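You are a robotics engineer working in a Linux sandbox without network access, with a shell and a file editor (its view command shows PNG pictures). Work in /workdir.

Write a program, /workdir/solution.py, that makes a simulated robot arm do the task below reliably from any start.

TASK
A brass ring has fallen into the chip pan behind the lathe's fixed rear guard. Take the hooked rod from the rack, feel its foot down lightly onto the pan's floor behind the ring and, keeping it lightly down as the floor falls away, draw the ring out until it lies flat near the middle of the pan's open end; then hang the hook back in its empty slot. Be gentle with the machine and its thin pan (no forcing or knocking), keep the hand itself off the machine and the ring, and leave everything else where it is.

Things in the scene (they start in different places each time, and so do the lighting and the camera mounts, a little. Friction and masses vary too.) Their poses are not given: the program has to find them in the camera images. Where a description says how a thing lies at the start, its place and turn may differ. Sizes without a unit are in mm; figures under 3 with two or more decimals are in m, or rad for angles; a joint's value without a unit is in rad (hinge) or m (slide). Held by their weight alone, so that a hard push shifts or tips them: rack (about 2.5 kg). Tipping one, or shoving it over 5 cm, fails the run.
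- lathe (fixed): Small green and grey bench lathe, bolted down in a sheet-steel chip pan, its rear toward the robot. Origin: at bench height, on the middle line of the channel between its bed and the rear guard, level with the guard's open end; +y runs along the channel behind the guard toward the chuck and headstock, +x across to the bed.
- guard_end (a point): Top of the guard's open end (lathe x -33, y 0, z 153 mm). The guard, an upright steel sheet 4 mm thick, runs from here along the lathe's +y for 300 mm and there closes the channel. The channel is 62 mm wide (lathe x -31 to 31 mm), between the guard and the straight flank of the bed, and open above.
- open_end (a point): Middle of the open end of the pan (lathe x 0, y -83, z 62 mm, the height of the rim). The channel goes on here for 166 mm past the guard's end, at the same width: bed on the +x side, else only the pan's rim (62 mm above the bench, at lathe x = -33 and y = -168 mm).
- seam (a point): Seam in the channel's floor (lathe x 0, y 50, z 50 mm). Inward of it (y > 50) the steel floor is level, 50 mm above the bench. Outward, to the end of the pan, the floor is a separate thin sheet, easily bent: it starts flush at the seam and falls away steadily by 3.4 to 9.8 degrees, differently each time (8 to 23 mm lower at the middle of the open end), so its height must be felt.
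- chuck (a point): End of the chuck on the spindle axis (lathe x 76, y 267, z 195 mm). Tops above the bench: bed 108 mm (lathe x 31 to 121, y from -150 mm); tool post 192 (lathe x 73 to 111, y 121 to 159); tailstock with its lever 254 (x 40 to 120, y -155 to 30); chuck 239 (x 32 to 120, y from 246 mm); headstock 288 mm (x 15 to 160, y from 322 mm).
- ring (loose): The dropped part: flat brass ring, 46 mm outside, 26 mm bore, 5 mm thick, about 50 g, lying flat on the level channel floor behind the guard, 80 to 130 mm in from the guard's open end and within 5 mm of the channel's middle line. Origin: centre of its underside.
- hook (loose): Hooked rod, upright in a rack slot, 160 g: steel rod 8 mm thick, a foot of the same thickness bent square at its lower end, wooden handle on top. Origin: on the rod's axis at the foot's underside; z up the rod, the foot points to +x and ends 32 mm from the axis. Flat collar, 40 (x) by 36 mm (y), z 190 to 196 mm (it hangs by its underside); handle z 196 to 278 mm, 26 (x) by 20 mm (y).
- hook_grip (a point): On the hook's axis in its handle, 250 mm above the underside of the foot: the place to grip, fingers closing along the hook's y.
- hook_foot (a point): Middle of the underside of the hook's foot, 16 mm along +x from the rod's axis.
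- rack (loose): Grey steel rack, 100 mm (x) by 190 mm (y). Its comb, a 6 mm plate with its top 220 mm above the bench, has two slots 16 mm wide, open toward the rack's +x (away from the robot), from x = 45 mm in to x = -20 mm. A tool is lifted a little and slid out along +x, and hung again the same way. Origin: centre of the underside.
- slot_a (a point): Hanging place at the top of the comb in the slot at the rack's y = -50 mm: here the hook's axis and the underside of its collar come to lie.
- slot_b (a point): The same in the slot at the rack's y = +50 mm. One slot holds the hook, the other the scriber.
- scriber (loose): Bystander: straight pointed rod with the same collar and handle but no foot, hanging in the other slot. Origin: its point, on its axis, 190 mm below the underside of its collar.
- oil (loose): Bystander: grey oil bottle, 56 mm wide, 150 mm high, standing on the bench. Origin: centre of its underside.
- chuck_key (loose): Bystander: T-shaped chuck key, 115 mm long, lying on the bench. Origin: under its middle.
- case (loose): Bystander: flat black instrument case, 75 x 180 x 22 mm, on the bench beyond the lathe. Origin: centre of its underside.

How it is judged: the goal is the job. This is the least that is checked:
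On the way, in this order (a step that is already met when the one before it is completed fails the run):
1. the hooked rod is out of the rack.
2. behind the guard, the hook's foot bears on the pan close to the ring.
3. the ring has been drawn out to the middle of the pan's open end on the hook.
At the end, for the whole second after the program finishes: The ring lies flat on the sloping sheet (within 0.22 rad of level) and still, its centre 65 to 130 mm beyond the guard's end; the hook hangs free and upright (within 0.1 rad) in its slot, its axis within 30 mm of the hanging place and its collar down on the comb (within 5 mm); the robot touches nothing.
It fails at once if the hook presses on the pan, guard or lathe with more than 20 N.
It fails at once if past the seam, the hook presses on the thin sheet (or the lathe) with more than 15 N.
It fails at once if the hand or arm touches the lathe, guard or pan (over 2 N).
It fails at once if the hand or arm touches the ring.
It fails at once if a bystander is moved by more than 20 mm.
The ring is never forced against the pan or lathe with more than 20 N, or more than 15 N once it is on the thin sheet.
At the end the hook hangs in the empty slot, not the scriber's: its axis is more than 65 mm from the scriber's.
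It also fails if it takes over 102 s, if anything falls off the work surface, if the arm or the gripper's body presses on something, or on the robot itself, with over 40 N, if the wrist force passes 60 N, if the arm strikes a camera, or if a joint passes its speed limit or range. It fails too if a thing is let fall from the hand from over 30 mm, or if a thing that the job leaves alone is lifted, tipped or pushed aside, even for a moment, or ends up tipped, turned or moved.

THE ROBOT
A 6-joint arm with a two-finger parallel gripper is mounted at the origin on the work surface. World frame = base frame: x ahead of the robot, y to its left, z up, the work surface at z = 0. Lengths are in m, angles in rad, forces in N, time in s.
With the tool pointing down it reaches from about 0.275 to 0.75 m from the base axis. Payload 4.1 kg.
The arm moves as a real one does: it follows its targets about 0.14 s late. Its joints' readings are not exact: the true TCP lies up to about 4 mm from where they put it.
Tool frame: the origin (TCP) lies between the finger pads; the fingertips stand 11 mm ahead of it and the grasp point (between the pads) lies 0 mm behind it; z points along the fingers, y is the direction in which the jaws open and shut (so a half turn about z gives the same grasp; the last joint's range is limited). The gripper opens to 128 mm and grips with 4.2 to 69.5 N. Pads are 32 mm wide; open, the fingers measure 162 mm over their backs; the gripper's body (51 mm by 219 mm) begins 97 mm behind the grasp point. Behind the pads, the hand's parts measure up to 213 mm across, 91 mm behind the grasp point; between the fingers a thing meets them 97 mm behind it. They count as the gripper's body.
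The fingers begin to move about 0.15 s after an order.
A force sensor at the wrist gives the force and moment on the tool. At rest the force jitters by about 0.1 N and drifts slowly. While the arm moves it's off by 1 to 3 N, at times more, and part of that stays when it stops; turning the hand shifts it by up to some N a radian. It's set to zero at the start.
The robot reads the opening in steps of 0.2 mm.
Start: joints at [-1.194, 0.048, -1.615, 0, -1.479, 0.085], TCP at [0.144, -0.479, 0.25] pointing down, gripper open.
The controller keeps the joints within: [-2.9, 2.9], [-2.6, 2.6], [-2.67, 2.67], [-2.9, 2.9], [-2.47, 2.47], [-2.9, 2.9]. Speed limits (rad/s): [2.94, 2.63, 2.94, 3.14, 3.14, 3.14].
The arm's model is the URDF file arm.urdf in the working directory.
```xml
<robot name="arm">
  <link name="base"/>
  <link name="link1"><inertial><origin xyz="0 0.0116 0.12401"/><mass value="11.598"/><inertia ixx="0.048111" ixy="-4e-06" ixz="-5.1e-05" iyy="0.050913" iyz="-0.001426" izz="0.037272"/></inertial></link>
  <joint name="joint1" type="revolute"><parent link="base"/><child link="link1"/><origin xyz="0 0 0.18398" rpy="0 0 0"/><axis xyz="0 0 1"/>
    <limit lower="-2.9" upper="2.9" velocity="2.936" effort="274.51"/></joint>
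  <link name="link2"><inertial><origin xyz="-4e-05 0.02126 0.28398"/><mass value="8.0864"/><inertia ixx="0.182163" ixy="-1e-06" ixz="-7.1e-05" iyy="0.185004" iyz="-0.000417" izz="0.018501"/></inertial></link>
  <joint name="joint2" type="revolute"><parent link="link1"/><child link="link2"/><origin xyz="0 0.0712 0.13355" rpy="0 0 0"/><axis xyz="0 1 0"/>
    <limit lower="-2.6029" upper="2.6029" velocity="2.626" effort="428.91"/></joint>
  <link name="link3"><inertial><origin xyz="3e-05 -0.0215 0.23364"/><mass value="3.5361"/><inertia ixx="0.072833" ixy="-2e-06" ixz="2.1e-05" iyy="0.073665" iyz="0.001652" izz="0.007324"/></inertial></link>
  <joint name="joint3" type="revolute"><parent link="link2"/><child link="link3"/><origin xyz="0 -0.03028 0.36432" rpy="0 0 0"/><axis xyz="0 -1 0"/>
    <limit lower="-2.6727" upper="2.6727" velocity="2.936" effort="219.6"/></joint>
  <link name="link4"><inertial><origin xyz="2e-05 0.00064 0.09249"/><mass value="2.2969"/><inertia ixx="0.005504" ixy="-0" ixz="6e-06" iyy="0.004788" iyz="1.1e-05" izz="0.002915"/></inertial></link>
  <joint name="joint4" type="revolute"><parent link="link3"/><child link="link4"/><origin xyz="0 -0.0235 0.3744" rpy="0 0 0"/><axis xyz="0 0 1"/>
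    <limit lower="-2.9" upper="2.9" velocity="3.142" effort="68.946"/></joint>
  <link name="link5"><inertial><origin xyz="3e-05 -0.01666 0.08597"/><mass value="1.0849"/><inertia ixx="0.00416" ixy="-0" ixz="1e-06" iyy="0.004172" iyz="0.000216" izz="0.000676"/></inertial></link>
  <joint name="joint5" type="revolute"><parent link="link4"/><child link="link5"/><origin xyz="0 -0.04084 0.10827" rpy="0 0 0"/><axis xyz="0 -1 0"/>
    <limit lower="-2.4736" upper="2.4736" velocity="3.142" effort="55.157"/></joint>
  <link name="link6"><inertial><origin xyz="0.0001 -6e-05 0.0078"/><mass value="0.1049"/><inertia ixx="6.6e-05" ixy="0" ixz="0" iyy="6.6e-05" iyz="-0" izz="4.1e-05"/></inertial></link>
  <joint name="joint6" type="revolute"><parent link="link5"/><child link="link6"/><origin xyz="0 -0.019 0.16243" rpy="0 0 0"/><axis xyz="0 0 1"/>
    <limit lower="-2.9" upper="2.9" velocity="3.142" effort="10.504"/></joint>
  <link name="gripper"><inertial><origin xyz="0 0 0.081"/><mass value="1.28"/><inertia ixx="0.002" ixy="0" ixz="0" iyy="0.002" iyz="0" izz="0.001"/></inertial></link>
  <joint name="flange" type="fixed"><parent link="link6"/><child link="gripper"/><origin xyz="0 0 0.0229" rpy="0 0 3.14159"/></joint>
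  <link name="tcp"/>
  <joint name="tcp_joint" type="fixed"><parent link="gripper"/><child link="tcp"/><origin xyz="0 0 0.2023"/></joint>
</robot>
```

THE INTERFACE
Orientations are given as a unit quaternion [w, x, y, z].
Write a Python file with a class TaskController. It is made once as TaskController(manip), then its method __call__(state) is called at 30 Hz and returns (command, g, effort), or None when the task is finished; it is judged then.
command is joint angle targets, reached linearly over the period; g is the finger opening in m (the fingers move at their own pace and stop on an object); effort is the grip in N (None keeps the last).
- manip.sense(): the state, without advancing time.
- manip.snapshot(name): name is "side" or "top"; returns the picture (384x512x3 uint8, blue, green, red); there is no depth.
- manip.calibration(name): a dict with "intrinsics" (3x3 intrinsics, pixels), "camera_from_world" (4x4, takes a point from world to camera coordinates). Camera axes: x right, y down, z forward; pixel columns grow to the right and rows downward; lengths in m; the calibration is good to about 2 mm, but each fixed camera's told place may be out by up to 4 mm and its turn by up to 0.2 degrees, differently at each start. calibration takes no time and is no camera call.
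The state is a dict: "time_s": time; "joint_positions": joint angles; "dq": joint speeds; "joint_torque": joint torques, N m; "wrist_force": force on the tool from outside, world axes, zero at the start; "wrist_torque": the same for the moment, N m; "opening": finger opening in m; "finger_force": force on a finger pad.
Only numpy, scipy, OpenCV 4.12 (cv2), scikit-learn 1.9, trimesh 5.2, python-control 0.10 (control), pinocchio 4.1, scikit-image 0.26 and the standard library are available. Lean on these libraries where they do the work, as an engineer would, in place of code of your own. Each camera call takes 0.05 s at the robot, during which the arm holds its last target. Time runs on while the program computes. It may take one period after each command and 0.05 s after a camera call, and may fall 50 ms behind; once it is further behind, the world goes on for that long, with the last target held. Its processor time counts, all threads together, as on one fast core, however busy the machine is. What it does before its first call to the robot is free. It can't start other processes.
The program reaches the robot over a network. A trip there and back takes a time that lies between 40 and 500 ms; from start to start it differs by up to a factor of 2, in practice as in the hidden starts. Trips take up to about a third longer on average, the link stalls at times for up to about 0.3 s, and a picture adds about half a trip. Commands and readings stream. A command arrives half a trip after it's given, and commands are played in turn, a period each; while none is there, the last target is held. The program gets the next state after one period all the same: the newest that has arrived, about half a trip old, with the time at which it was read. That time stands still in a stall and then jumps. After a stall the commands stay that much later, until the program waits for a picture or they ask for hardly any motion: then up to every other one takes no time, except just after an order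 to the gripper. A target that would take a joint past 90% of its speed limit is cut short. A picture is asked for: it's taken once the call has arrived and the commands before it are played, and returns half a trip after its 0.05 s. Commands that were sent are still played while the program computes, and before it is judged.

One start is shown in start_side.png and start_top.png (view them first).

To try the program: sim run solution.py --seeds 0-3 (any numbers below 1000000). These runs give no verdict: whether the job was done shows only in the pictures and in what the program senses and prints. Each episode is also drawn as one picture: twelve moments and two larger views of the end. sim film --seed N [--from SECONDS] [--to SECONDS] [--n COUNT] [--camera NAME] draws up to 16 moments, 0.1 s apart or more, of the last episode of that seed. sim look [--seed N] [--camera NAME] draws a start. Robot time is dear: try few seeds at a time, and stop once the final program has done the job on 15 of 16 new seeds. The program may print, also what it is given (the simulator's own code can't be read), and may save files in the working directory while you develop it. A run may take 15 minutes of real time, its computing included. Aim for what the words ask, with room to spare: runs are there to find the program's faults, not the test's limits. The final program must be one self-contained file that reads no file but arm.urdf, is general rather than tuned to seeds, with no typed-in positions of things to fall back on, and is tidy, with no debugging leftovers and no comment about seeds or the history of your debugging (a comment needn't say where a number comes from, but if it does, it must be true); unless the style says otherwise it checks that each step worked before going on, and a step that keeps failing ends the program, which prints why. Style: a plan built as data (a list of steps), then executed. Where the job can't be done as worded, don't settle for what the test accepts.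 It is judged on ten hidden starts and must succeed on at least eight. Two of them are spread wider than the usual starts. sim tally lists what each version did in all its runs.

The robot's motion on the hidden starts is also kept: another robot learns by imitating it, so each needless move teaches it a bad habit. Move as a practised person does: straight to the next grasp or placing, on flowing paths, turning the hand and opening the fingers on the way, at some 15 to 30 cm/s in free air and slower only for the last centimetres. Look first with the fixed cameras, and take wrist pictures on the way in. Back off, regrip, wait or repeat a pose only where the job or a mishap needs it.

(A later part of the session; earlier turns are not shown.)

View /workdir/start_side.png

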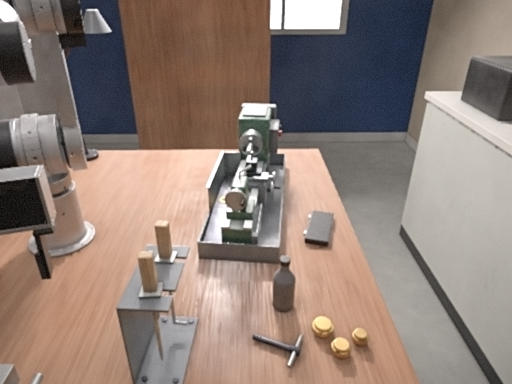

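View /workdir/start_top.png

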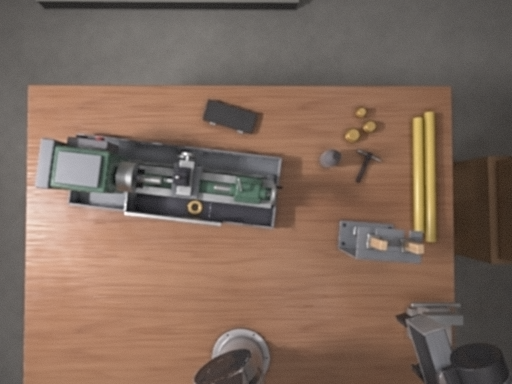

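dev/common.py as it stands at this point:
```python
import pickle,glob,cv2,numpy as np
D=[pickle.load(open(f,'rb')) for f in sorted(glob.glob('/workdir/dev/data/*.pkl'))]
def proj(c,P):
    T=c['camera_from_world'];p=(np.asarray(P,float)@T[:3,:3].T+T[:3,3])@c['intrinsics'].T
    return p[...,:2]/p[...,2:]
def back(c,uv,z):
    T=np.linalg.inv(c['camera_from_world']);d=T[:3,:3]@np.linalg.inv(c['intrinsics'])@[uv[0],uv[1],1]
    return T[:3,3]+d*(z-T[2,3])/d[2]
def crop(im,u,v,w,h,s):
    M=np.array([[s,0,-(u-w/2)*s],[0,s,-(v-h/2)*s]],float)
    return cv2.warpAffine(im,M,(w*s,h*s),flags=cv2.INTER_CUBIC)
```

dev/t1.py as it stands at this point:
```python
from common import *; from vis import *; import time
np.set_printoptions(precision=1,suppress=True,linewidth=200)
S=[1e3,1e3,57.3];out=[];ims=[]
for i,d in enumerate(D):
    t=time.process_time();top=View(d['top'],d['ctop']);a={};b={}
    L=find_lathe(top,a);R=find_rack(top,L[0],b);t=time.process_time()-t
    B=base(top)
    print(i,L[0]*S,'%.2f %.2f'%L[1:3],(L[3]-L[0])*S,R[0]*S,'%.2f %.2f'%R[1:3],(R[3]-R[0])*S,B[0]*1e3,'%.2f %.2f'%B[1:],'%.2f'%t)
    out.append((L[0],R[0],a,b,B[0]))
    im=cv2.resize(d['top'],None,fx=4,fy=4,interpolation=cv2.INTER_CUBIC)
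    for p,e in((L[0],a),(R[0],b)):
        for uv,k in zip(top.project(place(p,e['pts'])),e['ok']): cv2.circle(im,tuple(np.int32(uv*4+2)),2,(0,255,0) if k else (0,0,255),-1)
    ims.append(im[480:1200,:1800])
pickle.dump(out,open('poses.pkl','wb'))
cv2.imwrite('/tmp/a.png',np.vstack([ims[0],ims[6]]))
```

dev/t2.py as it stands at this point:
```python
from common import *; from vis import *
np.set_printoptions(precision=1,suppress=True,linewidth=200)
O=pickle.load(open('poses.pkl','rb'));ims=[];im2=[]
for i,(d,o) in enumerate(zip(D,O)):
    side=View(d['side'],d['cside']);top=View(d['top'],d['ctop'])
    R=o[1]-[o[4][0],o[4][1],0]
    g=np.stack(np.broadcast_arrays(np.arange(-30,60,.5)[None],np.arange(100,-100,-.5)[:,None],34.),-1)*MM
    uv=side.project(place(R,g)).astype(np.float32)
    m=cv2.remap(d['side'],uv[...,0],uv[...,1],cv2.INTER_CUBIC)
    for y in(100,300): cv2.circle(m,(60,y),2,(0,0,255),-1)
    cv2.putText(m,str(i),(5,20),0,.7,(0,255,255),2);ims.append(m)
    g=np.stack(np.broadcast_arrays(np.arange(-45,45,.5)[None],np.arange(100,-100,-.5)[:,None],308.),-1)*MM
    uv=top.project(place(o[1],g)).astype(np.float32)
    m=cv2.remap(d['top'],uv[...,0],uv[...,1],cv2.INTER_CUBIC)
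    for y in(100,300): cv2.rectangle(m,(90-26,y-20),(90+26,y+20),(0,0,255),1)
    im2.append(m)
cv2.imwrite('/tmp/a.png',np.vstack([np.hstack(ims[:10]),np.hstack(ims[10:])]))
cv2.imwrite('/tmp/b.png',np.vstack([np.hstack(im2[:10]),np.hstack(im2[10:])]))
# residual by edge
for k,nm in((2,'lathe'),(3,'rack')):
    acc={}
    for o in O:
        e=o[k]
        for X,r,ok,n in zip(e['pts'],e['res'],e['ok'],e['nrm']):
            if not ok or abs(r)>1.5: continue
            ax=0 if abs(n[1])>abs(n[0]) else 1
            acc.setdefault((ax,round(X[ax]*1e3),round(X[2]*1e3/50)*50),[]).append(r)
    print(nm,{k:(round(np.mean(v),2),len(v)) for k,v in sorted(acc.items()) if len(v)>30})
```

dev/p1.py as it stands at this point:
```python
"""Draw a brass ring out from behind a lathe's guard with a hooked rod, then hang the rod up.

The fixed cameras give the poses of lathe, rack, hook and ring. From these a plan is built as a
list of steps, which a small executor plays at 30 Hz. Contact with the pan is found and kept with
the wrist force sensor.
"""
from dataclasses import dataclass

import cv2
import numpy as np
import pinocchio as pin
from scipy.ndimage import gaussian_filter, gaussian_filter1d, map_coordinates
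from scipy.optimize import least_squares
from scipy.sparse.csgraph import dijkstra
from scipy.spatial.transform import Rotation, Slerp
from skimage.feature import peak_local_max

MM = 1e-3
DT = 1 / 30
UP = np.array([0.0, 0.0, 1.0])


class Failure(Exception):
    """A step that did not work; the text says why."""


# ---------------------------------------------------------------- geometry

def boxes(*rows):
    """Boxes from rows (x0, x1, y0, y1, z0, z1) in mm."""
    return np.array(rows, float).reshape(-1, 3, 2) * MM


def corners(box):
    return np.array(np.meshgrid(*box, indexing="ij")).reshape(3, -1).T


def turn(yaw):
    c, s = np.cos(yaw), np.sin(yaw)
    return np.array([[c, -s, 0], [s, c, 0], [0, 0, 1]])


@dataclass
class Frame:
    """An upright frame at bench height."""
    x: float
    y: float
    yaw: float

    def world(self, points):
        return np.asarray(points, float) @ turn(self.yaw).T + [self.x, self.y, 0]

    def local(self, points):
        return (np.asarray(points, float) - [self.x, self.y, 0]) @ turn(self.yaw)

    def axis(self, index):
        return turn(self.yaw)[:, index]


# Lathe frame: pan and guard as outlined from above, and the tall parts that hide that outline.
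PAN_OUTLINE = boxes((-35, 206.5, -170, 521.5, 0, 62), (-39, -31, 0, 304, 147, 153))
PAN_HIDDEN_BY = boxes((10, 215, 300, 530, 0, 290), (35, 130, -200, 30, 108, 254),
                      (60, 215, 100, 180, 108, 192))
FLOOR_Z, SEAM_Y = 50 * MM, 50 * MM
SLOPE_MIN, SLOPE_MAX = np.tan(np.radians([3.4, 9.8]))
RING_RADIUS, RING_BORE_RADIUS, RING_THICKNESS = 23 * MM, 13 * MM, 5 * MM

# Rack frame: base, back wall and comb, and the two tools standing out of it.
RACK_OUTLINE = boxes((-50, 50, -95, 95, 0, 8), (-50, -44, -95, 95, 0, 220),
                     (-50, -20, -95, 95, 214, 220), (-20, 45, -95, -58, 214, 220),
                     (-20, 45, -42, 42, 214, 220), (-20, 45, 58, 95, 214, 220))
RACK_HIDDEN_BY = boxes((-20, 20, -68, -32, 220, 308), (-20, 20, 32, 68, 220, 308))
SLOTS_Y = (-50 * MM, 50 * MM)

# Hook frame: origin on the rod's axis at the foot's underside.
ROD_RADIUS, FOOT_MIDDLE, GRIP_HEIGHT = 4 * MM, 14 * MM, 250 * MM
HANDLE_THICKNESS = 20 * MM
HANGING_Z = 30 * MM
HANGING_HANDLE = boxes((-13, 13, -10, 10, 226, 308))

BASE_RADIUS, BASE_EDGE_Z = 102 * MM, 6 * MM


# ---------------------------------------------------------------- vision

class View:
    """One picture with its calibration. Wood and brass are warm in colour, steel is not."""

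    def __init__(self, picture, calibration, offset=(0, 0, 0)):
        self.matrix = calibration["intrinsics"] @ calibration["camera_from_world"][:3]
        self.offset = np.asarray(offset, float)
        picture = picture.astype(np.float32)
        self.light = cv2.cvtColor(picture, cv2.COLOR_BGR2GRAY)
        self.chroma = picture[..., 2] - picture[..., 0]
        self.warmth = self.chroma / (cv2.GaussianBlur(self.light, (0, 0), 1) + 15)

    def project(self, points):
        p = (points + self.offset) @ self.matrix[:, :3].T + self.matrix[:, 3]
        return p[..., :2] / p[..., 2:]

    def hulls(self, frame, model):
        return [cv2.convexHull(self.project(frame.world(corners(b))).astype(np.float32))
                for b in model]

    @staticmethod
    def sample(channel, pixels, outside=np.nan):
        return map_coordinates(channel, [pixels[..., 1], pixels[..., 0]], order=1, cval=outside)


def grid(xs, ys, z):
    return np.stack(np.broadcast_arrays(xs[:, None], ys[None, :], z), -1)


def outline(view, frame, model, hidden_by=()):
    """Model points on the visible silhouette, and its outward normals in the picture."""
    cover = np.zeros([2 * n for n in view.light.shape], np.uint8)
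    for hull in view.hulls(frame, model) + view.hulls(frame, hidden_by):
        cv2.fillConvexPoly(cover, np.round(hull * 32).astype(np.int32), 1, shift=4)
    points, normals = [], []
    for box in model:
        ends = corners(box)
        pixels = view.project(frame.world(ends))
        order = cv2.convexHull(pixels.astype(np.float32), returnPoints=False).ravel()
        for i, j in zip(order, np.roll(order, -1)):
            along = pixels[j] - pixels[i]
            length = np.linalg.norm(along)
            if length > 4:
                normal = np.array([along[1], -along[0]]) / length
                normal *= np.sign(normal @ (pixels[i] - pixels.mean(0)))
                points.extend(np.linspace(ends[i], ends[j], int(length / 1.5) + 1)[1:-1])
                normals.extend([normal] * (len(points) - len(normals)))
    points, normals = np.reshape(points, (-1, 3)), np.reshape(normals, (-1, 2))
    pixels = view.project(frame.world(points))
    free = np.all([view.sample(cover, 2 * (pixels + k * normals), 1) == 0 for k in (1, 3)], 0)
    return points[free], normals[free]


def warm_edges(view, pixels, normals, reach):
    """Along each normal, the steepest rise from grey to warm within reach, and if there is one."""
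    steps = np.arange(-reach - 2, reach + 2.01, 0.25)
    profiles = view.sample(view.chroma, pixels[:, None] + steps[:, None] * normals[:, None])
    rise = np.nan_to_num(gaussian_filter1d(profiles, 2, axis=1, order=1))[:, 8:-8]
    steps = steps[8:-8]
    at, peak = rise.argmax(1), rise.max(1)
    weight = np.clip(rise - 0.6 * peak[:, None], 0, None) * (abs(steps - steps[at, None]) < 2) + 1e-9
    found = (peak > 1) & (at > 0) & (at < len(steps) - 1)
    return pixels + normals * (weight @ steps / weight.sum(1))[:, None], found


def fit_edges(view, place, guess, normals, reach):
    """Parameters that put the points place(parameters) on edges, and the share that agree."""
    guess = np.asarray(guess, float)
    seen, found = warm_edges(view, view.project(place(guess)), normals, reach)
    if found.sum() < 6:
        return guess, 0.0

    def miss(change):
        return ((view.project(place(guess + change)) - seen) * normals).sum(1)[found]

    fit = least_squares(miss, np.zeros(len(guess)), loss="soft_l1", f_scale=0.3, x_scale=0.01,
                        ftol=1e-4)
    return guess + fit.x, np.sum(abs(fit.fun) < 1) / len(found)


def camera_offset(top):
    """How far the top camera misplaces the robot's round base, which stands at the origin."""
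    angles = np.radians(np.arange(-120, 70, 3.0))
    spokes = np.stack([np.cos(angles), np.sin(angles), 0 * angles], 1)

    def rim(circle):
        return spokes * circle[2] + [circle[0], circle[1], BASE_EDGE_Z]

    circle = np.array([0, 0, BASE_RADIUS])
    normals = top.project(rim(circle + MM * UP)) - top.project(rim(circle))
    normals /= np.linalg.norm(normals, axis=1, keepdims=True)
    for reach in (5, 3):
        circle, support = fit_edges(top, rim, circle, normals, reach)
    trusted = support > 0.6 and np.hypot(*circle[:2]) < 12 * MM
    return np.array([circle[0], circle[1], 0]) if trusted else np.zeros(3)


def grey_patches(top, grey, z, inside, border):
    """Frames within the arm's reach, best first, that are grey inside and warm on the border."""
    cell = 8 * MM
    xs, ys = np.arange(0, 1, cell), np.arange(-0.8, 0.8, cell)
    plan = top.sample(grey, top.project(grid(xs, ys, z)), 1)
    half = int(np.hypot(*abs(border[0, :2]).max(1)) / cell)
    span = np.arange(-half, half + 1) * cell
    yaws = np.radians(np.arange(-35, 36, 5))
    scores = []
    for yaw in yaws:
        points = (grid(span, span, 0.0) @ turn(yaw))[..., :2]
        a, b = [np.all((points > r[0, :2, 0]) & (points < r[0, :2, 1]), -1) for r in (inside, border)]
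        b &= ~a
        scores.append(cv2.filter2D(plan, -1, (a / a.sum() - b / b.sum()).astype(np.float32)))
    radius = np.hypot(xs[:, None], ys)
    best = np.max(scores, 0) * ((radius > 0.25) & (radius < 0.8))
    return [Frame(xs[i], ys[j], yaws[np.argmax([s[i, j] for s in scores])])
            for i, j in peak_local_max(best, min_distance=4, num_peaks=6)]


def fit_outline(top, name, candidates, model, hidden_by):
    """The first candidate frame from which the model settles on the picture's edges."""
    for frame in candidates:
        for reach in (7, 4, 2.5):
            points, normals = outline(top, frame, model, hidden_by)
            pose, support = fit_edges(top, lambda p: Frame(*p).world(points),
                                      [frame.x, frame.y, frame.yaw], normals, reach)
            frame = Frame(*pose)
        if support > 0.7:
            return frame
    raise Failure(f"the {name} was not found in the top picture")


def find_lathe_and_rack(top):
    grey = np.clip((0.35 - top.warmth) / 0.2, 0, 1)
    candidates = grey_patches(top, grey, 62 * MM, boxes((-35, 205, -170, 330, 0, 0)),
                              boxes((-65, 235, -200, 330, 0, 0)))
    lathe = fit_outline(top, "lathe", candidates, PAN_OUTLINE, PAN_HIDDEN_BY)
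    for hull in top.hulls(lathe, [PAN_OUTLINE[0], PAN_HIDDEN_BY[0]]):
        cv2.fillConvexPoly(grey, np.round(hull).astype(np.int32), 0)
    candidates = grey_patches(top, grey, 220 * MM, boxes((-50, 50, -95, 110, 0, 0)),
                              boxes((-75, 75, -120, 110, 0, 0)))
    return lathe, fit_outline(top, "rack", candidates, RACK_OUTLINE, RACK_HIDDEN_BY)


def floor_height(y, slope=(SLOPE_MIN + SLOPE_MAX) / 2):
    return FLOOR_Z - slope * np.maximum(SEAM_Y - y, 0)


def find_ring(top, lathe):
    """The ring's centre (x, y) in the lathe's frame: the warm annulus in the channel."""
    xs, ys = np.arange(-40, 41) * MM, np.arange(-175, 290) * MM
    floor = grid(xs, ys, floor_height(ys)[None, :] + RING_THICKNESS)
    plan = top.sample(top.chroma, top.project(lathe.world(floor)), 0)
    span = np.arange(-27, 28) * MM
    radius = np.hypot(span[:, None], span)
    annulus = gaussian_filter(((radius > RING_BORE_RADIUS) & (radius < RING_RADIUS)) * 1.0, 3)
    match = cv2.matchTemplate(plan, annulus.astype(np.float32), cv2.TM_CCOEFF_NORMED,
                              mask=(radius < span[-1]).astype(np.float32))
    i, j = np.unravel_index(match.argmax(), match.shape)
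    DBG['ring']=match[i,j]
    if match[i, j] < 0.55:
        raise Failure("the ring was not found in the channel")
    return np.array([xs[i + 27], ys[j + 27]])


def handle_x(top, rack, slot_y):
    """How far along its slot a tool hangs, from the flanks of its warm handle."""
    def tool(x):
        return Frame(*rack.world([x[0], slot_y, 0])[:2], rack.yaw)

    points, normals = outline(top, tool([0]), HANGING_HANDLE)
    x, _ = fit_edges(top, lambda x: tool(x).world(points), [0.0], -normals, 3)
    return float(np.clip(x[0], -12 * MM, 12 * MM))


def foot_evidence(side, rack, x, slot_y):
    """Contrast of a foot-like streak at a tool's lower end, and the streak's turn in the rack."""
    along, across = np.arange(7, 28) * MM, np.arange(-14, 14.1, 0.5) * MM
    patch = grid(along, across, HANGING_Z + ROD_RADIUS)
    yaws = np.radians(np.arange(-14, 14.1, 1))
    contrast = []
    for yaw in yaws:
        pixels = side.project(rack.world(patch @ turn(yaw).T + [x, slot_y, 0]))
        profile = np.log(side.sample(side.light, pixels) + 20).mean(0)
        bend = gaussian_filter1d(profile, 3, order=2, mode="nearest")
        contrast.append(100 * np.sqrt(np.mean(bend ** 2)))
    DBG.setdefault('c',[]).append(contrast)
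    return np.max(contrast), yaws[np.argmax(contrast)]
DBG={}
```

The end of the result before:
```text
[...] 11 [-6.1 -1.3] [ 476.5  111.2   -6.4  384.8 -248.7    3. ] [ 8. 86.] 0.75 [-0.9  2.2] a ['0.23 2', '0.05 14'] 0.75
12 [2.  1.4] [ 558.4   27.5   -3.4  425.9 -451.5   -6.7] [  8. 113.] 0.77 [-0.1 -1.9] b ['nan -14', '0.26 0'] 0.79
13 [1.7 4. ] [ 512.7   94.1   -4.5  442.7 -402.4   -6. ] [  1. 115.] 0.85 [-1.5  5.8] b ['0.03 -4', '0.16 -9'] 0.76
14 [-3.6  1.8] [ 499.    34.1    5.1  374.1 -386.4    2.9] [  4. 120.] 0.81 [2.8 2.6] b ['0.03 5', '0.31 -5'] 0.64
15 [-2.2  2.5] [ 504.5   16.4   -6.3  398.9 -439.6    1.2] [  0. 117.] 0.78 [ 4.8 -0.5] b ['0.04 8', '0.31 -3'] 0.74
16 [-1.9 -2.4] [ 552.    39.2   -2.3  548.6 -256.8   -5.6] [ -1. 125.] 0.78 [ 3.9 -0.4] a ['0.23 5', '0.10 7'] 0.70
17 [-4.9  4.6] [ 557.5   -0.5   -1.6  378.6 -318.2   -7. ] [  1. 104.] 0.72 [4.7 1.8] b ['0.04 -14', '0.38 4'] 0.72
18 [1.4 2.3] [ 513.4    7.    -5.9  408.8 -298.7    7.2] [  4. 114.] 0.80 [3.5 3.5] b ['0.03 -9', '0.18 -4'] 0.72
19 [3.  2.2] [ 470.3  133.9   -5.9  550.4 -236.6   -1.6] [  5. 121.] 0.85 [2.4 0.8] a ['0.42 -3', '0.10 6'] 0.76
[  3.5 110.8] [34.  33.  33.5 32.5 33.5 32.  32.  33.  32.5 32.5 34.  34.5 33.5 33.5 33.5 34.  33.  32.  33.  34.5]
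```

```bash
cd /workdir/dev; sed -i 's/boxes((-35, 206.5, -170, 521.5, 0, 62), (-39, -31, 0, 304, 147, 153))/boxes((-38, 203.5, -170, 521.5, 0, 62), (-42, -31, 0, 304, 147, 153))/' p1.py; cat > t5.py <<'E'
from common import *; from p1 import *
acc={};xs=np.arange(130,-70,-.5)*MM;ys=np.arange(200,-230,-.5)*MM;bot=[]
for i,d in enumerate(D):
    top=View(d['top'],d['ctop']);top.offset=camera_offset(top);L,R=find_lathe_and_rack(top)
    for z in(.052,.108,.153,.195):
        uv=top.project(L.world(grid(xs,ys,z))).astype(np.float32)
        acc.setdefault(z,[]).append(cv2.remap(d['top'],uv[...,0],uv[...,1],cv2.INTER_CUBIC))
    uv=top.project(R.world(grid(np.arange(200,-60,-1)*MM,np.arange(190,-190,-1)*MM,.1))).astype(np.float32)
    m=cv2.remap(d['top'],uv[...,0],uv[...,1],cv2.INTER_CUBIC)
    for y in(140,240): cv2.line(m,(y,200),(y,200-104),(0,0,255))
    bot.append(m)
o=[]
for z,v in acc.items():
    m=np.clip(np.mean(v,0)*1.3,0,255).astype(np.uint8)
    for x in(-31,31): cv2.line(m,(0,(130-x)*2),(900,(130-x)*2),(0,0,255))
    for y in(50,0,-150,-166): cv2.line(m,((200-y)*2,0),((200-y)*2,400),(0,255,255))
    o.append(m)
cv2.imwrite('/tmp/a.png',np.vstack([np.hstack(o[:2]),np.hstack(o[2:])]))
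cv2.imwrite('/tmp/b.png',np.vstack([np.hstack(bot[i:i+5]) for i in range(0,20,5)]))
E
python t5.py
```

View /tmp/a.png

View /tmp/b.png

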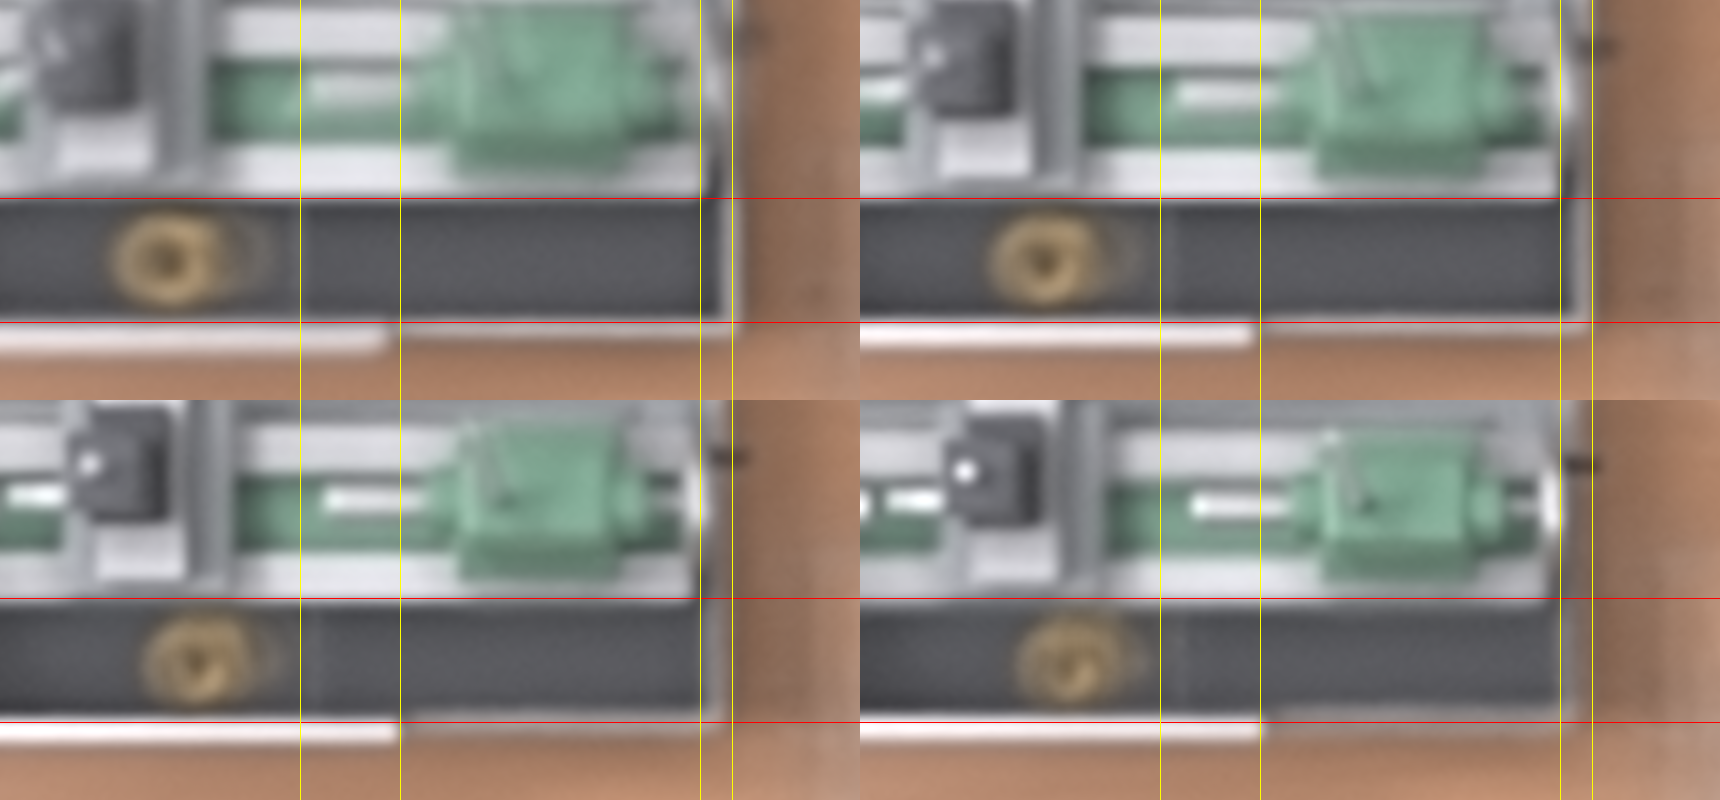

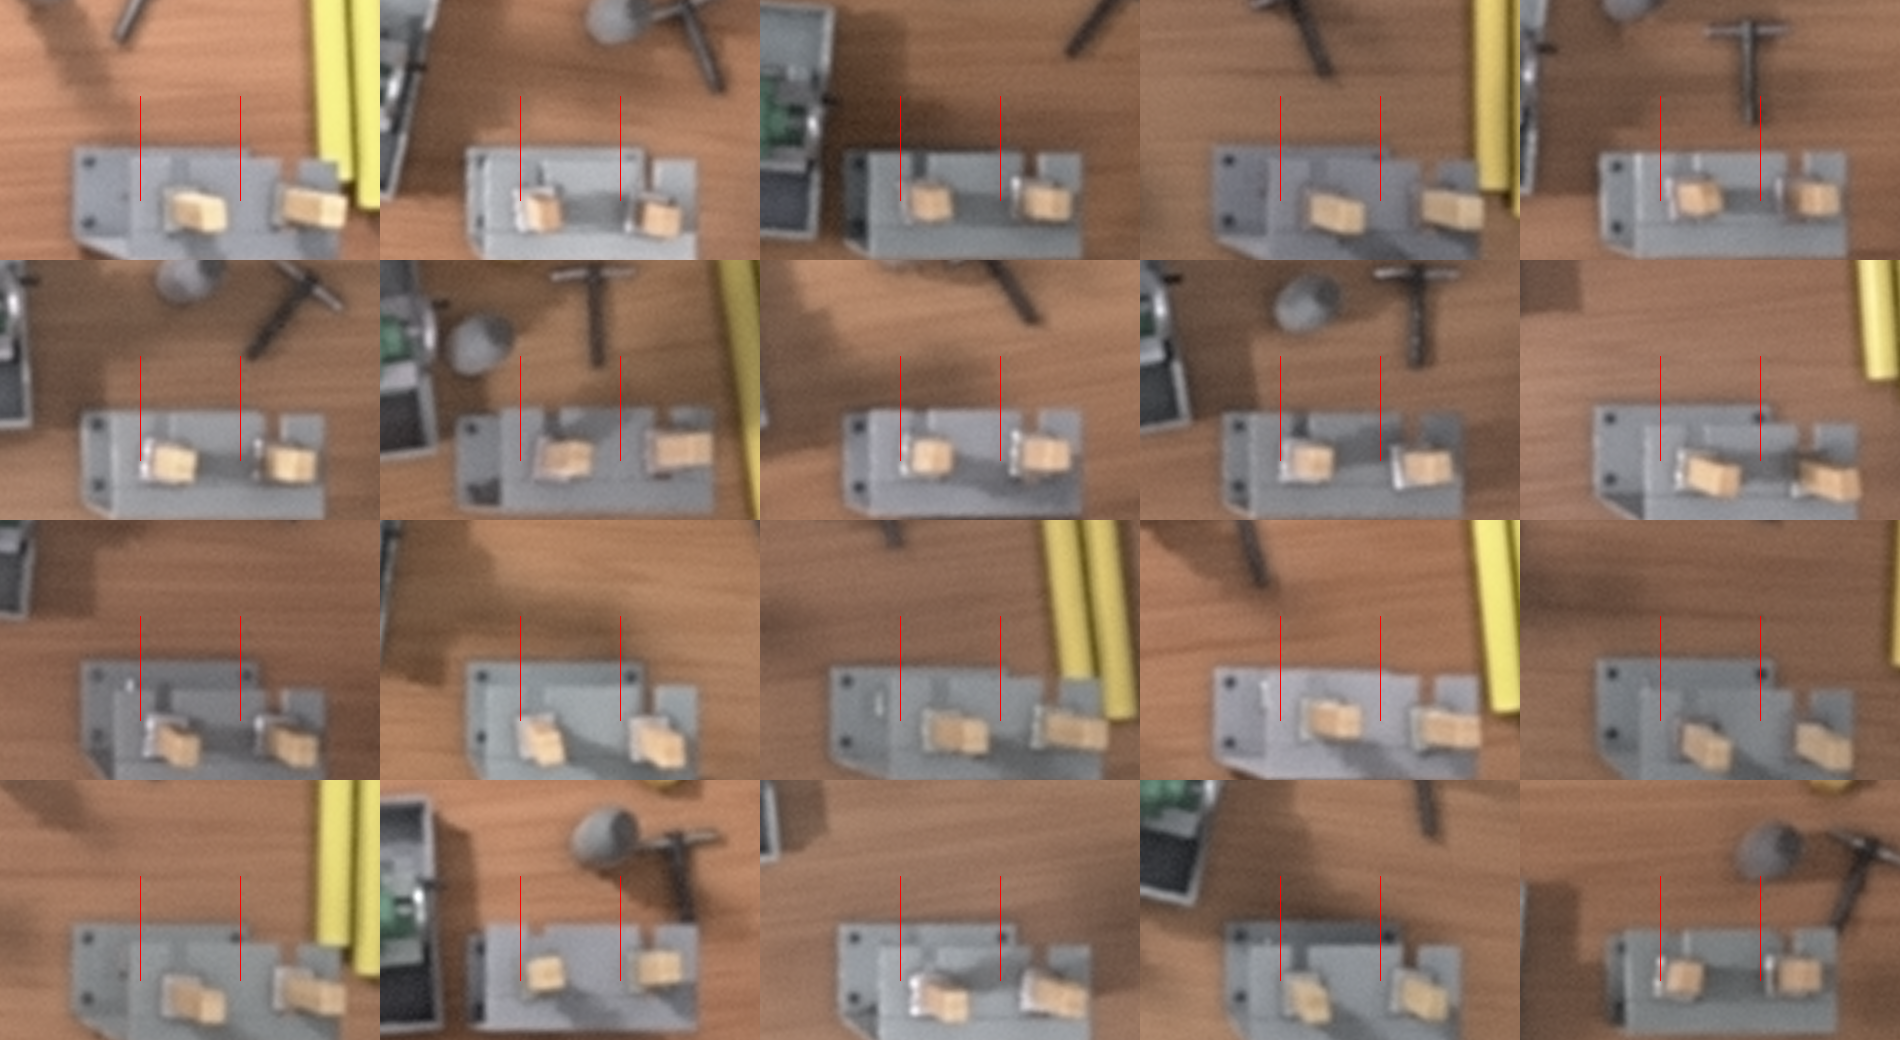

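```bash
cd /workdir/dev; python - <<'E'
s=open('p1.py').read()
s=s.replace("    DBG['ring']=match[i,j]\n","").replace("    DBG.setdefault('c',[]).append(contrast)\n","").replace("DBG={}\n","")
s=s.replace("    return np.max(contrast), yaws[np.argmax(contrast)]\n",'''    if np.isnan(contrast).any():
        return FOOT_CONTRAST, 0.0
    return np.max(contrast), yaws[np.argmax(contrast)]


@dataclass
class Scene:
    lathe: Frame
    rack: Frame
    hook: np.ndarray    # x, y of the hanging hook in the rack's frame
    hook_turn: float    # its yaw in the rack's frame
    ring: np.ndarray    # x, y in the lathe's frame
    top_offset: np.ndarray


def survey(manip):
    top, side = [View(manip.snapshot(name), manip.calibration(name)) for name in ("top", "side")]
    top.offset = camera_offset(top)
    lathe, rack = find_lathe_and_rack(top)
    tools = [np.array([handle_x(top, rack, y), y]) for y in SLOTS_Y]
    feet = [foot_evidence(side, rack, *tool) for tool in tools]
    slot = int(feet[1][0] > feet[0][0])
    if feet[slot][0] < FOOT_CONTRAST / 2:
        raise Failure("neither tool in the rack shows a foot")
    return Scene(lathe, rack, tools[slot], feet[slot][1], find_ring(top, lathe), top.offset)
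''')
s=s.replace("BASE_RADIUS, BASE_EDGE_Z = 102 * MM, 6 * MM\n","BASE_RADIUS, BASE_EDGE_Z = 102 * MM, 6 * MM\nFOOT_CONTRAST = 0.13    # between that of a foot and a bare point; assumed for a tip out of view\n")
open('p1.py','w').write(s)
E
cat > p2.py <<'E'


# ---------------------------------------------------------------- paths
# Positions are those of the hook's origin as the hand holds it, or is about to.

FAST, NEAR, CHANNEL = 0.28, 0.07, 0.15      # m/s: free air, last centimetres, between walls
ACCELERATION = 0.6                          # m/s^2
TURN_RATE = 1.0                             # rad/s
CARRY_Z = 175 * MM                          # foot above the guard and the oil bottle
SLOT_EXIT_X = 72 * MM

# What the foot keeps away from, as columns standing on the bench, and by how much.
LATHE_OBSTACLES = boxes((-38, -31, 0, 304, 0, 153), (31, 121, -150, 520, 0, 108),
                        (-38, -31, -170, 0, 0, 62), (-38, 204, -172, -166, 0, 62),
                        (40, 120, -175, 30, 0, 254), (60, 200, 100, 180, 0, 192),
                        (32, 160, 246, 520, 0, 288))
LATHE_MARGINS = np.array([12, 12, 12, 25, 20, 20, 20]) * MM
RACK_OBSTACLES = boxes((-50, 45, -95, 95, 0, 220), (-20, 20, -68, 68, 0, 308))
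RACK_MARGINS = np.array([22, 25]) * MM


@dataclass
class Via:
    """A point to pass, the speed on the way there, and how far before it the path may bend."""
    point: np.ndarray
    speed: float = FAST
    blend: float = 0.0
    attitude: Rotation = None   # of the hand, to be reached here; None leaves it to later vias


def bend(before, corner, after, blend):
    """A parabola that rounds off a corner, using at most half of each leg."""
    a, b = [corner + (end - corner) * min(0.5, blend / max(np.linalg.norm(end - corner), 1e-9))
            for end in (before, after)]
    u = np.linspace(0, 1, 21)[:, None]
    return (1 - u) ** 2 * a + 2 * u * (1 - u) * corner + u ** 2 * b


def trajectory(point, attitude, vias, end_speed=0.0):
    """Points and attitudes, one a period, along the rounded path through the vias."""
    nodes = [point] + [via.point for via in vias]
    arcs = [bend(*nodes[i:i + 3], via.blend) for i, via in enumerate(vias[:-1])]
    curve = np.vstack([point, *arcs, nodes[-1]])
    run = np.r_[0, np.cumsum(np.linalg.norm(np.diff(curve, axis=0), axis=1) + 1e-9)]
    reached = np.r_[run[11:-1:21], run[-1]]
    s, ds = np.linspace(0, run[-1], max(int(run[-1] / MM), 4), retstep=True)
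    path = np.stack([np.interp(s, run, axis) for axis in curve.T], 1)

    keys = [(0.0, attitude)] + [(at, via.attitude) for at, via in zip(reached, vias)
                                if via.attitude is not None]
    keys.append((run[-1] + MM, keys[-1][1]))
    eased = np.interp(s, [at for at, _ in keys], np.arange(len(keys)))
    part = eased % 1
    eased += part * part * (3 - 2 * part) - part
    slerp = Slerp(np.arange(len(keys)), Rotation.concatenate([r for _, r in keys]))
    attitudes = slerp(eased)
    turning = np.r_[0, (attitudes[1:] * attitudes[:-1].inv()).magnitude()] / ds

    curvature = np.linalg.norm(gaussian_filter1d(np.gradient(np.gradient(
        path, ds, axis=0), ds, axis=0), 2, axis=0), axis=1)
    speed = np.array([via.speed for via in vias])[np.searchsorted(reached[:-1], s)]
    speed = np.min([speed, np.sqrt(ACCELERATION / (curvature + 1e-6)),
                    TURN_RATE / (turning + 1e-6)], 0)
    speed[0], speed[-1] = 0, end_speed
    gain = 2 * ACCELERATION * s
    squared = np.minimum(gain + np.minimum.accumulate(speed ** 2 - gain),
                         np.minimum.accumulate((speed ** 2 + gain)[::-1])[::-1] - gain)
    speed = np.sqrt(np.maximum(squared, 0))
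    times = np.r_[0, np.cumsum(2 * ds / (speed[1:] + speed[:-1]))]
    at = np.interp(np.arange(-2, times[-1] / DT + 3) * DT, times, s)
    at = np.convolve(np.r_[at, at[-1]], [0.25, 0.5, 0.25], "valid")[1:]
    return (np.stack([np.interp(at, s, axis) for axis in path.T], 1),
            slerp(np.interp(at, s, eased)))


def clearance(scene, ring, points):
    """By how much the foot at each point exceeds its margins to lathe, ring and rack."""
    x, y = ring / MM
    lathe_boxes = np.vstack([LATHE_OBSTACLES, boxes((x - 23, x + 23, y - 23, y + 23, 0,
                                                     floor_height(ring[1]) / MM + 5))])
    least = np.inf
    for frame, model, margins in ((scene.lathe, lathe_boxes, np.r_[LATHE_MARGINS, 14 * MM]),
                                  (scene.rack, RACK_OBSTACLES, RACK_MARGINS)):
        for along in (0, FOOT_MIDDLE, 2 * FOOT_MIDDLE):
            p = frame.local(points)[..., None, :] + [along, 0, 0]
            gap = np.linalg.norm(p - np.clip(p, model[..., 0], model[..., 1]), axis=-1)
            least = np.minimum(least, (gap - margins).min(-1))
    return least


def route(scene, ring, before, start, goal, after):
    """Vias from the slot's exit to a point in the channel: the shortest clear way, rounded off.

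    before and after are the points that the whole move passes next to start and goal.
    """
    x, y, _ = scene.lathe.local(goal)
    places = [start, scene.rack.world([SLOT_EXIT_X, 125 * MM, 0])]
    places += [scene.lathe.world([x, along, 0]) for along in (-210 * MM, y - 100 * MM, y)]
    places += [scene.lathe.world([x - 25 * MM, -190 * MM, 0])]
    nodes = np.array([start, goal] + [[*p[:2], z] for p in places
                                      for z in CARRY_Z + np.array([0, 75, 110]) * MM])
    first, second = np.triu_indices(len(nodes), 1)
    legs = np.linspace(nodes[first], nodes[second], 60)
    length = np.linalg.norm(nodes[first] - nodes[second], axis=1)
    usable = (clearance(scene, ring, legs).min(0) >= 0) & (length > 5 * MM)
    costs = np.zeros((len(nodes),) * 2)
    costs[first, second] = usable * (length + 15 * MM)
    _, previous = dijkstra(costs, directed=False, indices=1, return_predecessors=True)
    if previous[0] < 0:
        raise Failure("there is no clear way between the rack and the channel")
    order = [0]
    while order[-1] != 1:
        order.append(previous[order[-1]])
    points = [before, *nodes[order], after]
    blends = [next((b for b in np.array([150, 100, 60, 40, 25]) * MM if clearance(
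        scene, ring, bend(*points[i:i + 3], b)).min() > -4 * MM), 15 * MM)
        for i in range(len(order))]
    return list(zip(nodes[order], blends))


# ---------------------------------------------------------------- robot

TILT = np.radians(25)   # the hand leans back toward the base, for reach with the hook held high
OPEN, FIRM, SOFT = 56 * MM, 65.0, 6.0


class Robot:
    """The latest readings, and the targets that the steps set for the hand."""

    def __init__(self, manip):
        self.model = pin.buildModelFromUrdf("arm.urdf")
        self.data = self.model.createData()
        self.tcp = self.model.getFrameId("tcp")
        self.manip = manip
        self.state = manip.sense()
        self.joints = np.array(self.state["joint_positions"])
        pose = self.forward(self.joints)
        self.point = pose.translation - GRIP_HEIGHT * UP
        self.attitude = Rotation.from_matrix(pose.rotation)
        self.trim = np.zeros(3)     # correction to planned points, found by touch at the slot
        self.opening, self.effort = self.state["opening"], SOFT
        self.forces = deque([self.state["wrist_force"]], 6)
        self.tare = np.zeros(3)
        self.stalled = 0

    def read(self, state):
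        self.stalled = self.stalled + 1 if state["time_s"] == self.state["time_s"] else 0
        self.state = state
        self.forces.append(state["wrist_force"])

    def forward(self, joints):
        pin.framesForwardKinematics(self.model, self.data, joints)
        return self.data.oMf[self.tcp].copy()

    def measured_point(self):
        return self.forward(self.state["joint_positions"]).translation - GRIP_HEIGHT * UP - self.trim

    def force(self):
        return self.forces[-1] - self.tare

    def zero_force(self):
        self.tare = np.mean(self.forces, 0)

    def holding(self, yaw):
        """The hand's attitude for a hook at this yaw, of the two the nearer to the present one."""
        options = [Rotation.from_euler("ZYZ", [yaw, np.pi - TILT, flip]) for flip in (0, np.pi)]
        return min(options, key=lambda r: (r * self.attitude.inv()).magnitude())

    def command(self):
        target = pin.SE3(self.attitude.as_matrix(), self.point + self.trim + GRIP_HEIGHT * UP)
        joints = self.joints.copy()
        for _ in range(8):
            error = pin.log6(self.forward(joints).actInv(target)).vector
            if np.linalg.norm(error) < 1e-6:
                break
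            jacobian = pin.computeFrameJacobian(self.model, self.data, joints, self.tcp)
            joints += np.linalg.solve(jacobian.T @ jacobian + 1e-6 * np.eye(6), jacobian.T @ error)
        if (np.linalg.norm(error) > 1e-3 or np.any(abs(joints) > self.model.upperPositionLimit - 0.01)
                or np.any(abs(joints - self.joints) > 0.85 * self.model.velocityLimit * DT)):
            raise Failure("the arm cannot follow the path")
        self.joints = joints
        return joints, self.opening, self.effort

    def settle(self, within=0.3 * MM, timeout=1.5):
        """Hold the targets until the readings show that the arm has arrived."""
        for _ in range(int(timeout / DT)):
            if (np.linalg.norm(self.measured_point() - self.point) < within
                    or (np.linalg.norm(self.measured_point() - self.point) < 3 * MM
                        and np.max(abs(self.state["dq"])) < 0.005)):
                return
            yield
E
cat > p3.py <<'E'


# ---------------------------------------------------------------- steps

@dataclass
class Move:
    name: str
    vias: list
    opening: float = None
    def run(self, robot):
        if self.opening is not None:
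            robot.opening = self.opening
        points, attitudes = trajectory(robot.point, robot.attitude, self.vias)
        for i, point in enumerate(points):
            robot.point, robot.attitude = point, attitudes[i]
            yield

@dataclass
class Grip:
    name: str
    def run(self, robot):
        yield from robot.settle()
        for _ in range(8): yield
        robot.zero_force()
        robot.opening, robot.effort = 0.0, SOFT
        for _ in range(45): yield
        robot.effort=FIRM
        for _ in range(25): yield

@dataclass
class Probe:
    name: str
    lathe: Frame
    def run(self, robot):
        yield from robot.settle()
        for _ in range(8): yield
        robot.zero_force()
        while robot.force()[2]<3.5:
            robot.point=robot.point-UP*.003*DT
            yield
        for _ in range(25): yield
        for k in range(3):
            robot.point=robot.point+UP*.0003
            for _ in range(20): yield
        z=0;slope=0
        while self.lathe.local(robot.point)[1]>-.061:
            y=self.lathe.local(robot.point)[1]
            v=.015 if y>.06 else .008
            e=robot.force()[2]-5
            vz=e*.00015-(v*.115 if y<.05 else 0)
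            robot.point=robot.point+(UP*vz-v*self.lathe.axis(1))*DT
            yield
        for _ in range(15): yield

@dataclass
class Wait:
    name: str
    n: int
    opening: float = None
    def run(self, robot):
        if self.opening: robot.opening=self.opening
        for _ in range(self.n): yield

def build_plan(scene, robot):
    lathe, rack = scene.lathe, scene.rack
    hx, hy = scene.hook
    at_hook = robot.holding(rack.yaw + 0*scene.hook_turn)
    at_rack, at_lathe = robot.holding(rack.yaw), robot.holding(lathe.yaw)
    hang = rack.world([hx, hy, HANGING_Z])
    lifted = hang + 12*MM*UP
    high = rack.world([25*MM, hy, 150*MM])
    out = rack.world([SLOT_EXIT_X, hy, CARRY_Z])
    x = scene.ring[0]/2 - FOOT_MIDDLE
    y = scene.ring[1] + RING_RADIUS + ROD_RADIUS + 13*MM
    over = lathe.world([x, y, FLOOR_Z + 45*MM]); near = lathe.world([x, y, FLOOR_Z + 7*MM])
    r = route(scene, scene.ring, high, out, over, near)
    vias = [Via(lifted, NEAR, 10*MM), Via(high, CHANNEL, 50*MM), Via(out, CHANNEL, r[0][1], at_rack)]
    vias += [Via(p, FAST, b) for p, b in r[1:-1]] + [Via(over, CHANNEL, 30*MM, at_lathe), Via(near, NEAR)]
    end = np.array([0, -88*MM])
    off = lathe.world([x, -55*MM, 70*MM])
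    r = route(scene, end, high, out, off, off-UP*.02)[::-1]
    back = [Via(off, NEAR, 20*MM)] + [Via(p, FAST, b) for p, b in r[1:-1]] + [Via(out, FAST, 0, at_rack)]
    return [Move("reach", [Via(rack.world([hx-70*MM, hy, HANGING_Z+30*MM]), FAST, 60*MM, at_hook), Via(hang, .12)], OPEN),
            Grip("grip"), Move("carry", vias), Probe("probe", lathe), Move("back", back), Wait("w", 20),
            Move("in", [Via(high, NEAR, 50*MM), Via(lifted, CHANNEL, 10*MM), Via(hang, .03)]), Wait("w", 15), Wait("open", 25, OPEN),
            Move("away", [Via(rack.world([hx-40*MM, hy, HANGING_Z+50*MM]), CHANNEL)])]


class TaskController:
    def __init__(self, manip):
        self.robot = Robot(manip)
        self.execution = self.execute()

    def execute(self):
        self.scene = survey(self.robot.manip)
        for self.step in build_plan(self.scene, self.robot):
            yield from self.step.run(self.robot)

    def __call__(self, state):
        self.robot.read(state)
        try:
            next(self.execution)
            return self.robot.command()
        except StopIteration:
            return None
        except Failure as failure:
            print(failure)
            return None
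E
sed -i 's/^from dataclasses import dataclass/from collections import deque\nfrom dataclasses import dataclass/' p1.py
cat > logtail.py <<'E'

import pickle as _p, time as _t
_Base=TaskController
class TaskController(_Base):
    def __init__(s,m):
        s.log=[]; s.pics=[]
        class M:
            sense=staticmethod(m.sense); calibration=staticmethod(m.calibration)
            def snapshot(_,n):
                im=m.snapshot(n); s.pics.append((n,im,m.calibration(n))); return im
        _Base.__init__(s,M())
    def __call__(s,st):
        r=_Base.__call__(s,st); R=s.robot
        s.log.append(dict(st,step=getattr(getattr(s,'step',None),'name',''),cmd=R.point+R.trim,meas=R.measured_point()+R.trim,tare=R.tare.copy(),trim=R.trim.copy(),q=R.joints.copy()))
        if r is None:
            sc=getattr(s,'scene',None)
            sc=sc and {k:(vars(v) if isinstance(v,Frame) else v) for k,v in vars(sc).items()}
            _p.dump(dict(log=s.log,pics=s.pics,scene=sc),open('/workdir/dev/logs/%d.pkl'%_t.time_ns(),'wb'))
        return r
E
mkdir -p logs; cat p1.py p2.py p3.py > sol.py; cat sol.py logtail.py > try.py
cat > dry.py <<'E'
import os,time;os.chdir('/workdir')
from common import *; from sol import *
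np.set_printoptions(precision=2,suppress=True,linewidth=200)
for i,d in enumerate(D):
    class M:
        sense=lambda s:d['st']; snapshot=lambda s,n:d[n]; calibration=lambda s,n:d['c'+n]
    R=Robot(M());sc=survey(M());t=time.process_time();plan=build_plan(sc,R);t=time.process_time()-t;Q=[];o=[]
    for st in plan:
        if isinstance(st,Move):
            n=0;zm=0
            for _ in st.run(R): Q.append(R.command()[0]);n+=1;zm=max(zm,R.point[2])
            o.append('%s %.1fs n%d z%.0f'%(st.name,n*DT,len(st.vias),zm*1e3))
        elif st.name=='probe':
            for p in np.linspace(R.point,sc.lathe.world([-.014,-.061,.037]),50): R.point=p;R.command()
    Q=np.array(Q);print(i,'%.2f'%t,o,Q.min(0),Q.max(0))
E
OMP_NUM_THREADS=1 python dry.py
```

```text
0 0.12 ['reach 2.5s n2 z52', 'carry 5.9s n6 z175', 'back 2.7s n2 z175', 'in 2.2s n3 z175', 'away 0.8s n1 z80'] [-1.19 -0.2  -1.83 -0.2  -1.55 -1.13] [ 0.55  0.3  -1.    0.39 -1.06  0.49]
1 0.13 ['reach 2.9s n2 z54', 'carry 5.2s n7 z175', 'back 2.4s n4 z175', 'in 2.2s n3 z175', 'away 0.8s n1 z80'] [-1.19 -0.49 -2.07 -0.36 -1.48 -0.84] [ 0.77  0.05 -1.5   0.32 -1.15  0.96]
2 0.13 ['reach 2.8s n2 z54', 'carry 5.0s n8 z285', 'back 2.7s n4 z273', 'in 2.2s n3 z175', 'away 0.8s n1 z80'] [-1.19 -0.5  -2.08 -0.31 -1.59 -0.65] [ 0.63  0.05 -1.23  0.26 -1.13  0.8 ]
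3 0.12 ['reach 2.6s n2 z53', 'carry 5.6s n6 z175', 'back 2.6s n3 z175', 'in 2.2s n3 z175', 'away 0.8s n1 z80'] [-1.19 -0.45 -2.05 -0.33 -1.48 -1.06] [ 0.74  0.06 -1.28  0.38 -1.12  0.88]
4 0.14 ['reach 2.7s n2 z54', 'carry 5.3s n7 z175', 'back 2.3s n4 z175', 'in 2.2s n3 z175', 'away 0.8s n1 z80'] [-1.19 -0.3  -1.94 -0.28 -1.48 -0.77] [ 0.53  0.05 -1.31  0.3  -1.07  0.71]
5 0.13 ['reach 2.7s n2 z54', 'carry 5.4s n7 z175', 'back 2.6s n4 z175', 'in 2.2s n3 z175', 'away 0.8s n1 z80'] [-1.19 -0.27 -1.9  -0.23 -1.48 -0.89] [ 0.52  0.14 -1.2   0.33 -1.07  0.56]
6 0.14 ['reach 2.6s n2 z54', 'carry 5.4s n7 z250', 'back 2.7s n5 z250', 'in 2.2s n3 z175', 'away 0.8s n1 z80'] [-1.19 -0.19 -1.78 -0.12 -1.57 -0.65] [ 0.24  0.27 -0.91  0.26 -1.07  0.3 ]
7 0.13 ['reach 2.7s n2 z54', 'carry 5.1s n6 z175', 'back 2.0s n3 z175', 'in 2.2s n3 z175', 'away 0.8s n1 z80'] [-1.19 -0.48 -2.   -0.25 -1.48 -0.48] [ 0.62  0.05 -1.44  0.2  -1.07  0.62]
8 0.12 ['reach 2.7s n2 z54', 'carry 5.0s n6 z227', 'back 2.2s n3 z223', 'in 2.2s n3 z175', 'away 0.8s n1 z80'] [-1.19 -0.44 -1.97 -0.2  -1.48 -0.51] [ 0.51  0.05 -1.3   0.21 -1.07  0.49]
9 0.12 ['reach 2.4s n2 z51', 'carry 5.2s n6 z175', 'back 2.3s n2 z175', 'in 2.2s n3 z175', 'away 0.8s n1 z80'] [-1.24 -0.24 -1.86 -0.16 -1.53 -1.19] [ 0.29  0.13 -1.2   0.4  -1.07  0.4 ]
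10 0.13 ['reach 2.6s n2 z53', 'carry 4.9s n6 z175', 'back 1.9s n2 z175', 'in 2.2s n3 z175', 'away 0.8s n1 z80'] [-1.19 -0.47 -2.01 -0.28 -1.48 -1.05] [ 0.56  0.05 -1.54  0.37 -1.1   0.72]
11 0.14 ['reach 2.6s n2 z53', 'carry 5.2s n6 z175', 'back 2.3s n3 z175', 'in 2.2s n3 z175', 'away 0.8s n1 z80'] [-1.19 -0.54 -2.11 -0.35 -1.49 -1.12] [ 0.77  0.05 -1.47  0.39 -1.17  0.96]
12 0.14 ['reach 2.5s n2 z52', 'carry 6.1s n5 z173', 'back 2.4s n2 z175', 'in 2.2s n3 z175', 'away 0.8s n1 z80'] [-1.19 -0.29 -1.92 -0.27 -1.48 -0.96] [ 0.54  0.12 -1.22  0.35 -1.07  0.67]
13 0.15 ['reach 2.6s n2 z53', 'carry 5.6s n7 z175', 'back 2.5s n4 z175', 'in 2.2s n3 z175', 'away 0.8s n1 z80'] [-1.19 -0.43 -2.03 -0.34 -1.48 -0.86] [ 0.73  0.05 -1.29  0.33 -1.12  0.89]
14 0.12 ['reach 2.6s n2 z52', 'carry 5.3s n6 z175', 'back 2.2s n2 z175', 'in 2.2s n3 z175', 'away 0.8s n1 z80'] [-1.19 -0.43 -2.02 -0.24 -1.51 -1.19] [ 0.63  0.05 -1.42  0.4  -1.12  0.6 ]
15 0.14 ['reach 2.6s n2 z52', 'carry 5.4s n6 z175', 'back 2.3s n3 z175', 'in 2.2s n3 z175', 'away 0.8s n1 z80'] [-1.19 -0.46 -2.05 -0.3  -1.51 -1.17] [ 0.61  0.06 -1.27  0.4  -1.12  0.79]
16 0.13 ['reach 2.7s n2 z54', 'carry 5.2s n7 z285', 'back 3.1s n4 z285', 'in 2.2s n3 z175', 'away 0.8s n1 z80'] [-1.19 -0.31 -1.94 -0.28 -1.58 -0.64] [ 0.6   0.19 -1.06  0.26 -1.08  0.71]
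17 0.13 ['reach 2.5s n2 z53', 'carry 4.3s n6 z175', 'back 1.9s n2 z175', 'in 2.2s n3 z175', 'away 0.8s n1 z80'] [-1.19 -0.55 -2.03 -0.22 -1.48 -0.83] [ 0.47  0.05 -1.56  0.32 -1.07  0.55]
18 0.11 ['reach 2.8s n2 z53', 'carry 4.8s n5 z173', 'back 1.8s n2 z175', 'in 2.2s n3 z175', 'away 0.8s n1 z80'] [-1.19 -0.42 -2.03 -0.29 -1.48 -1.09] [ 0.56  0.05 -1.51  0.38 -1.11  0.73]
19 0.13 ['reach 2.8s n2 z54', 'carry 6.1s n7 z175', 'back 3.1s n4 z175', 'in 2.2s n3 z175', 'away 0.8s n1 z80'] [-1.19 -0.55 -2.11 -0.38 -1.48 -0.7 ] [ 0.87  0.18 -1.16  0.28 -1.12  1.05]
```

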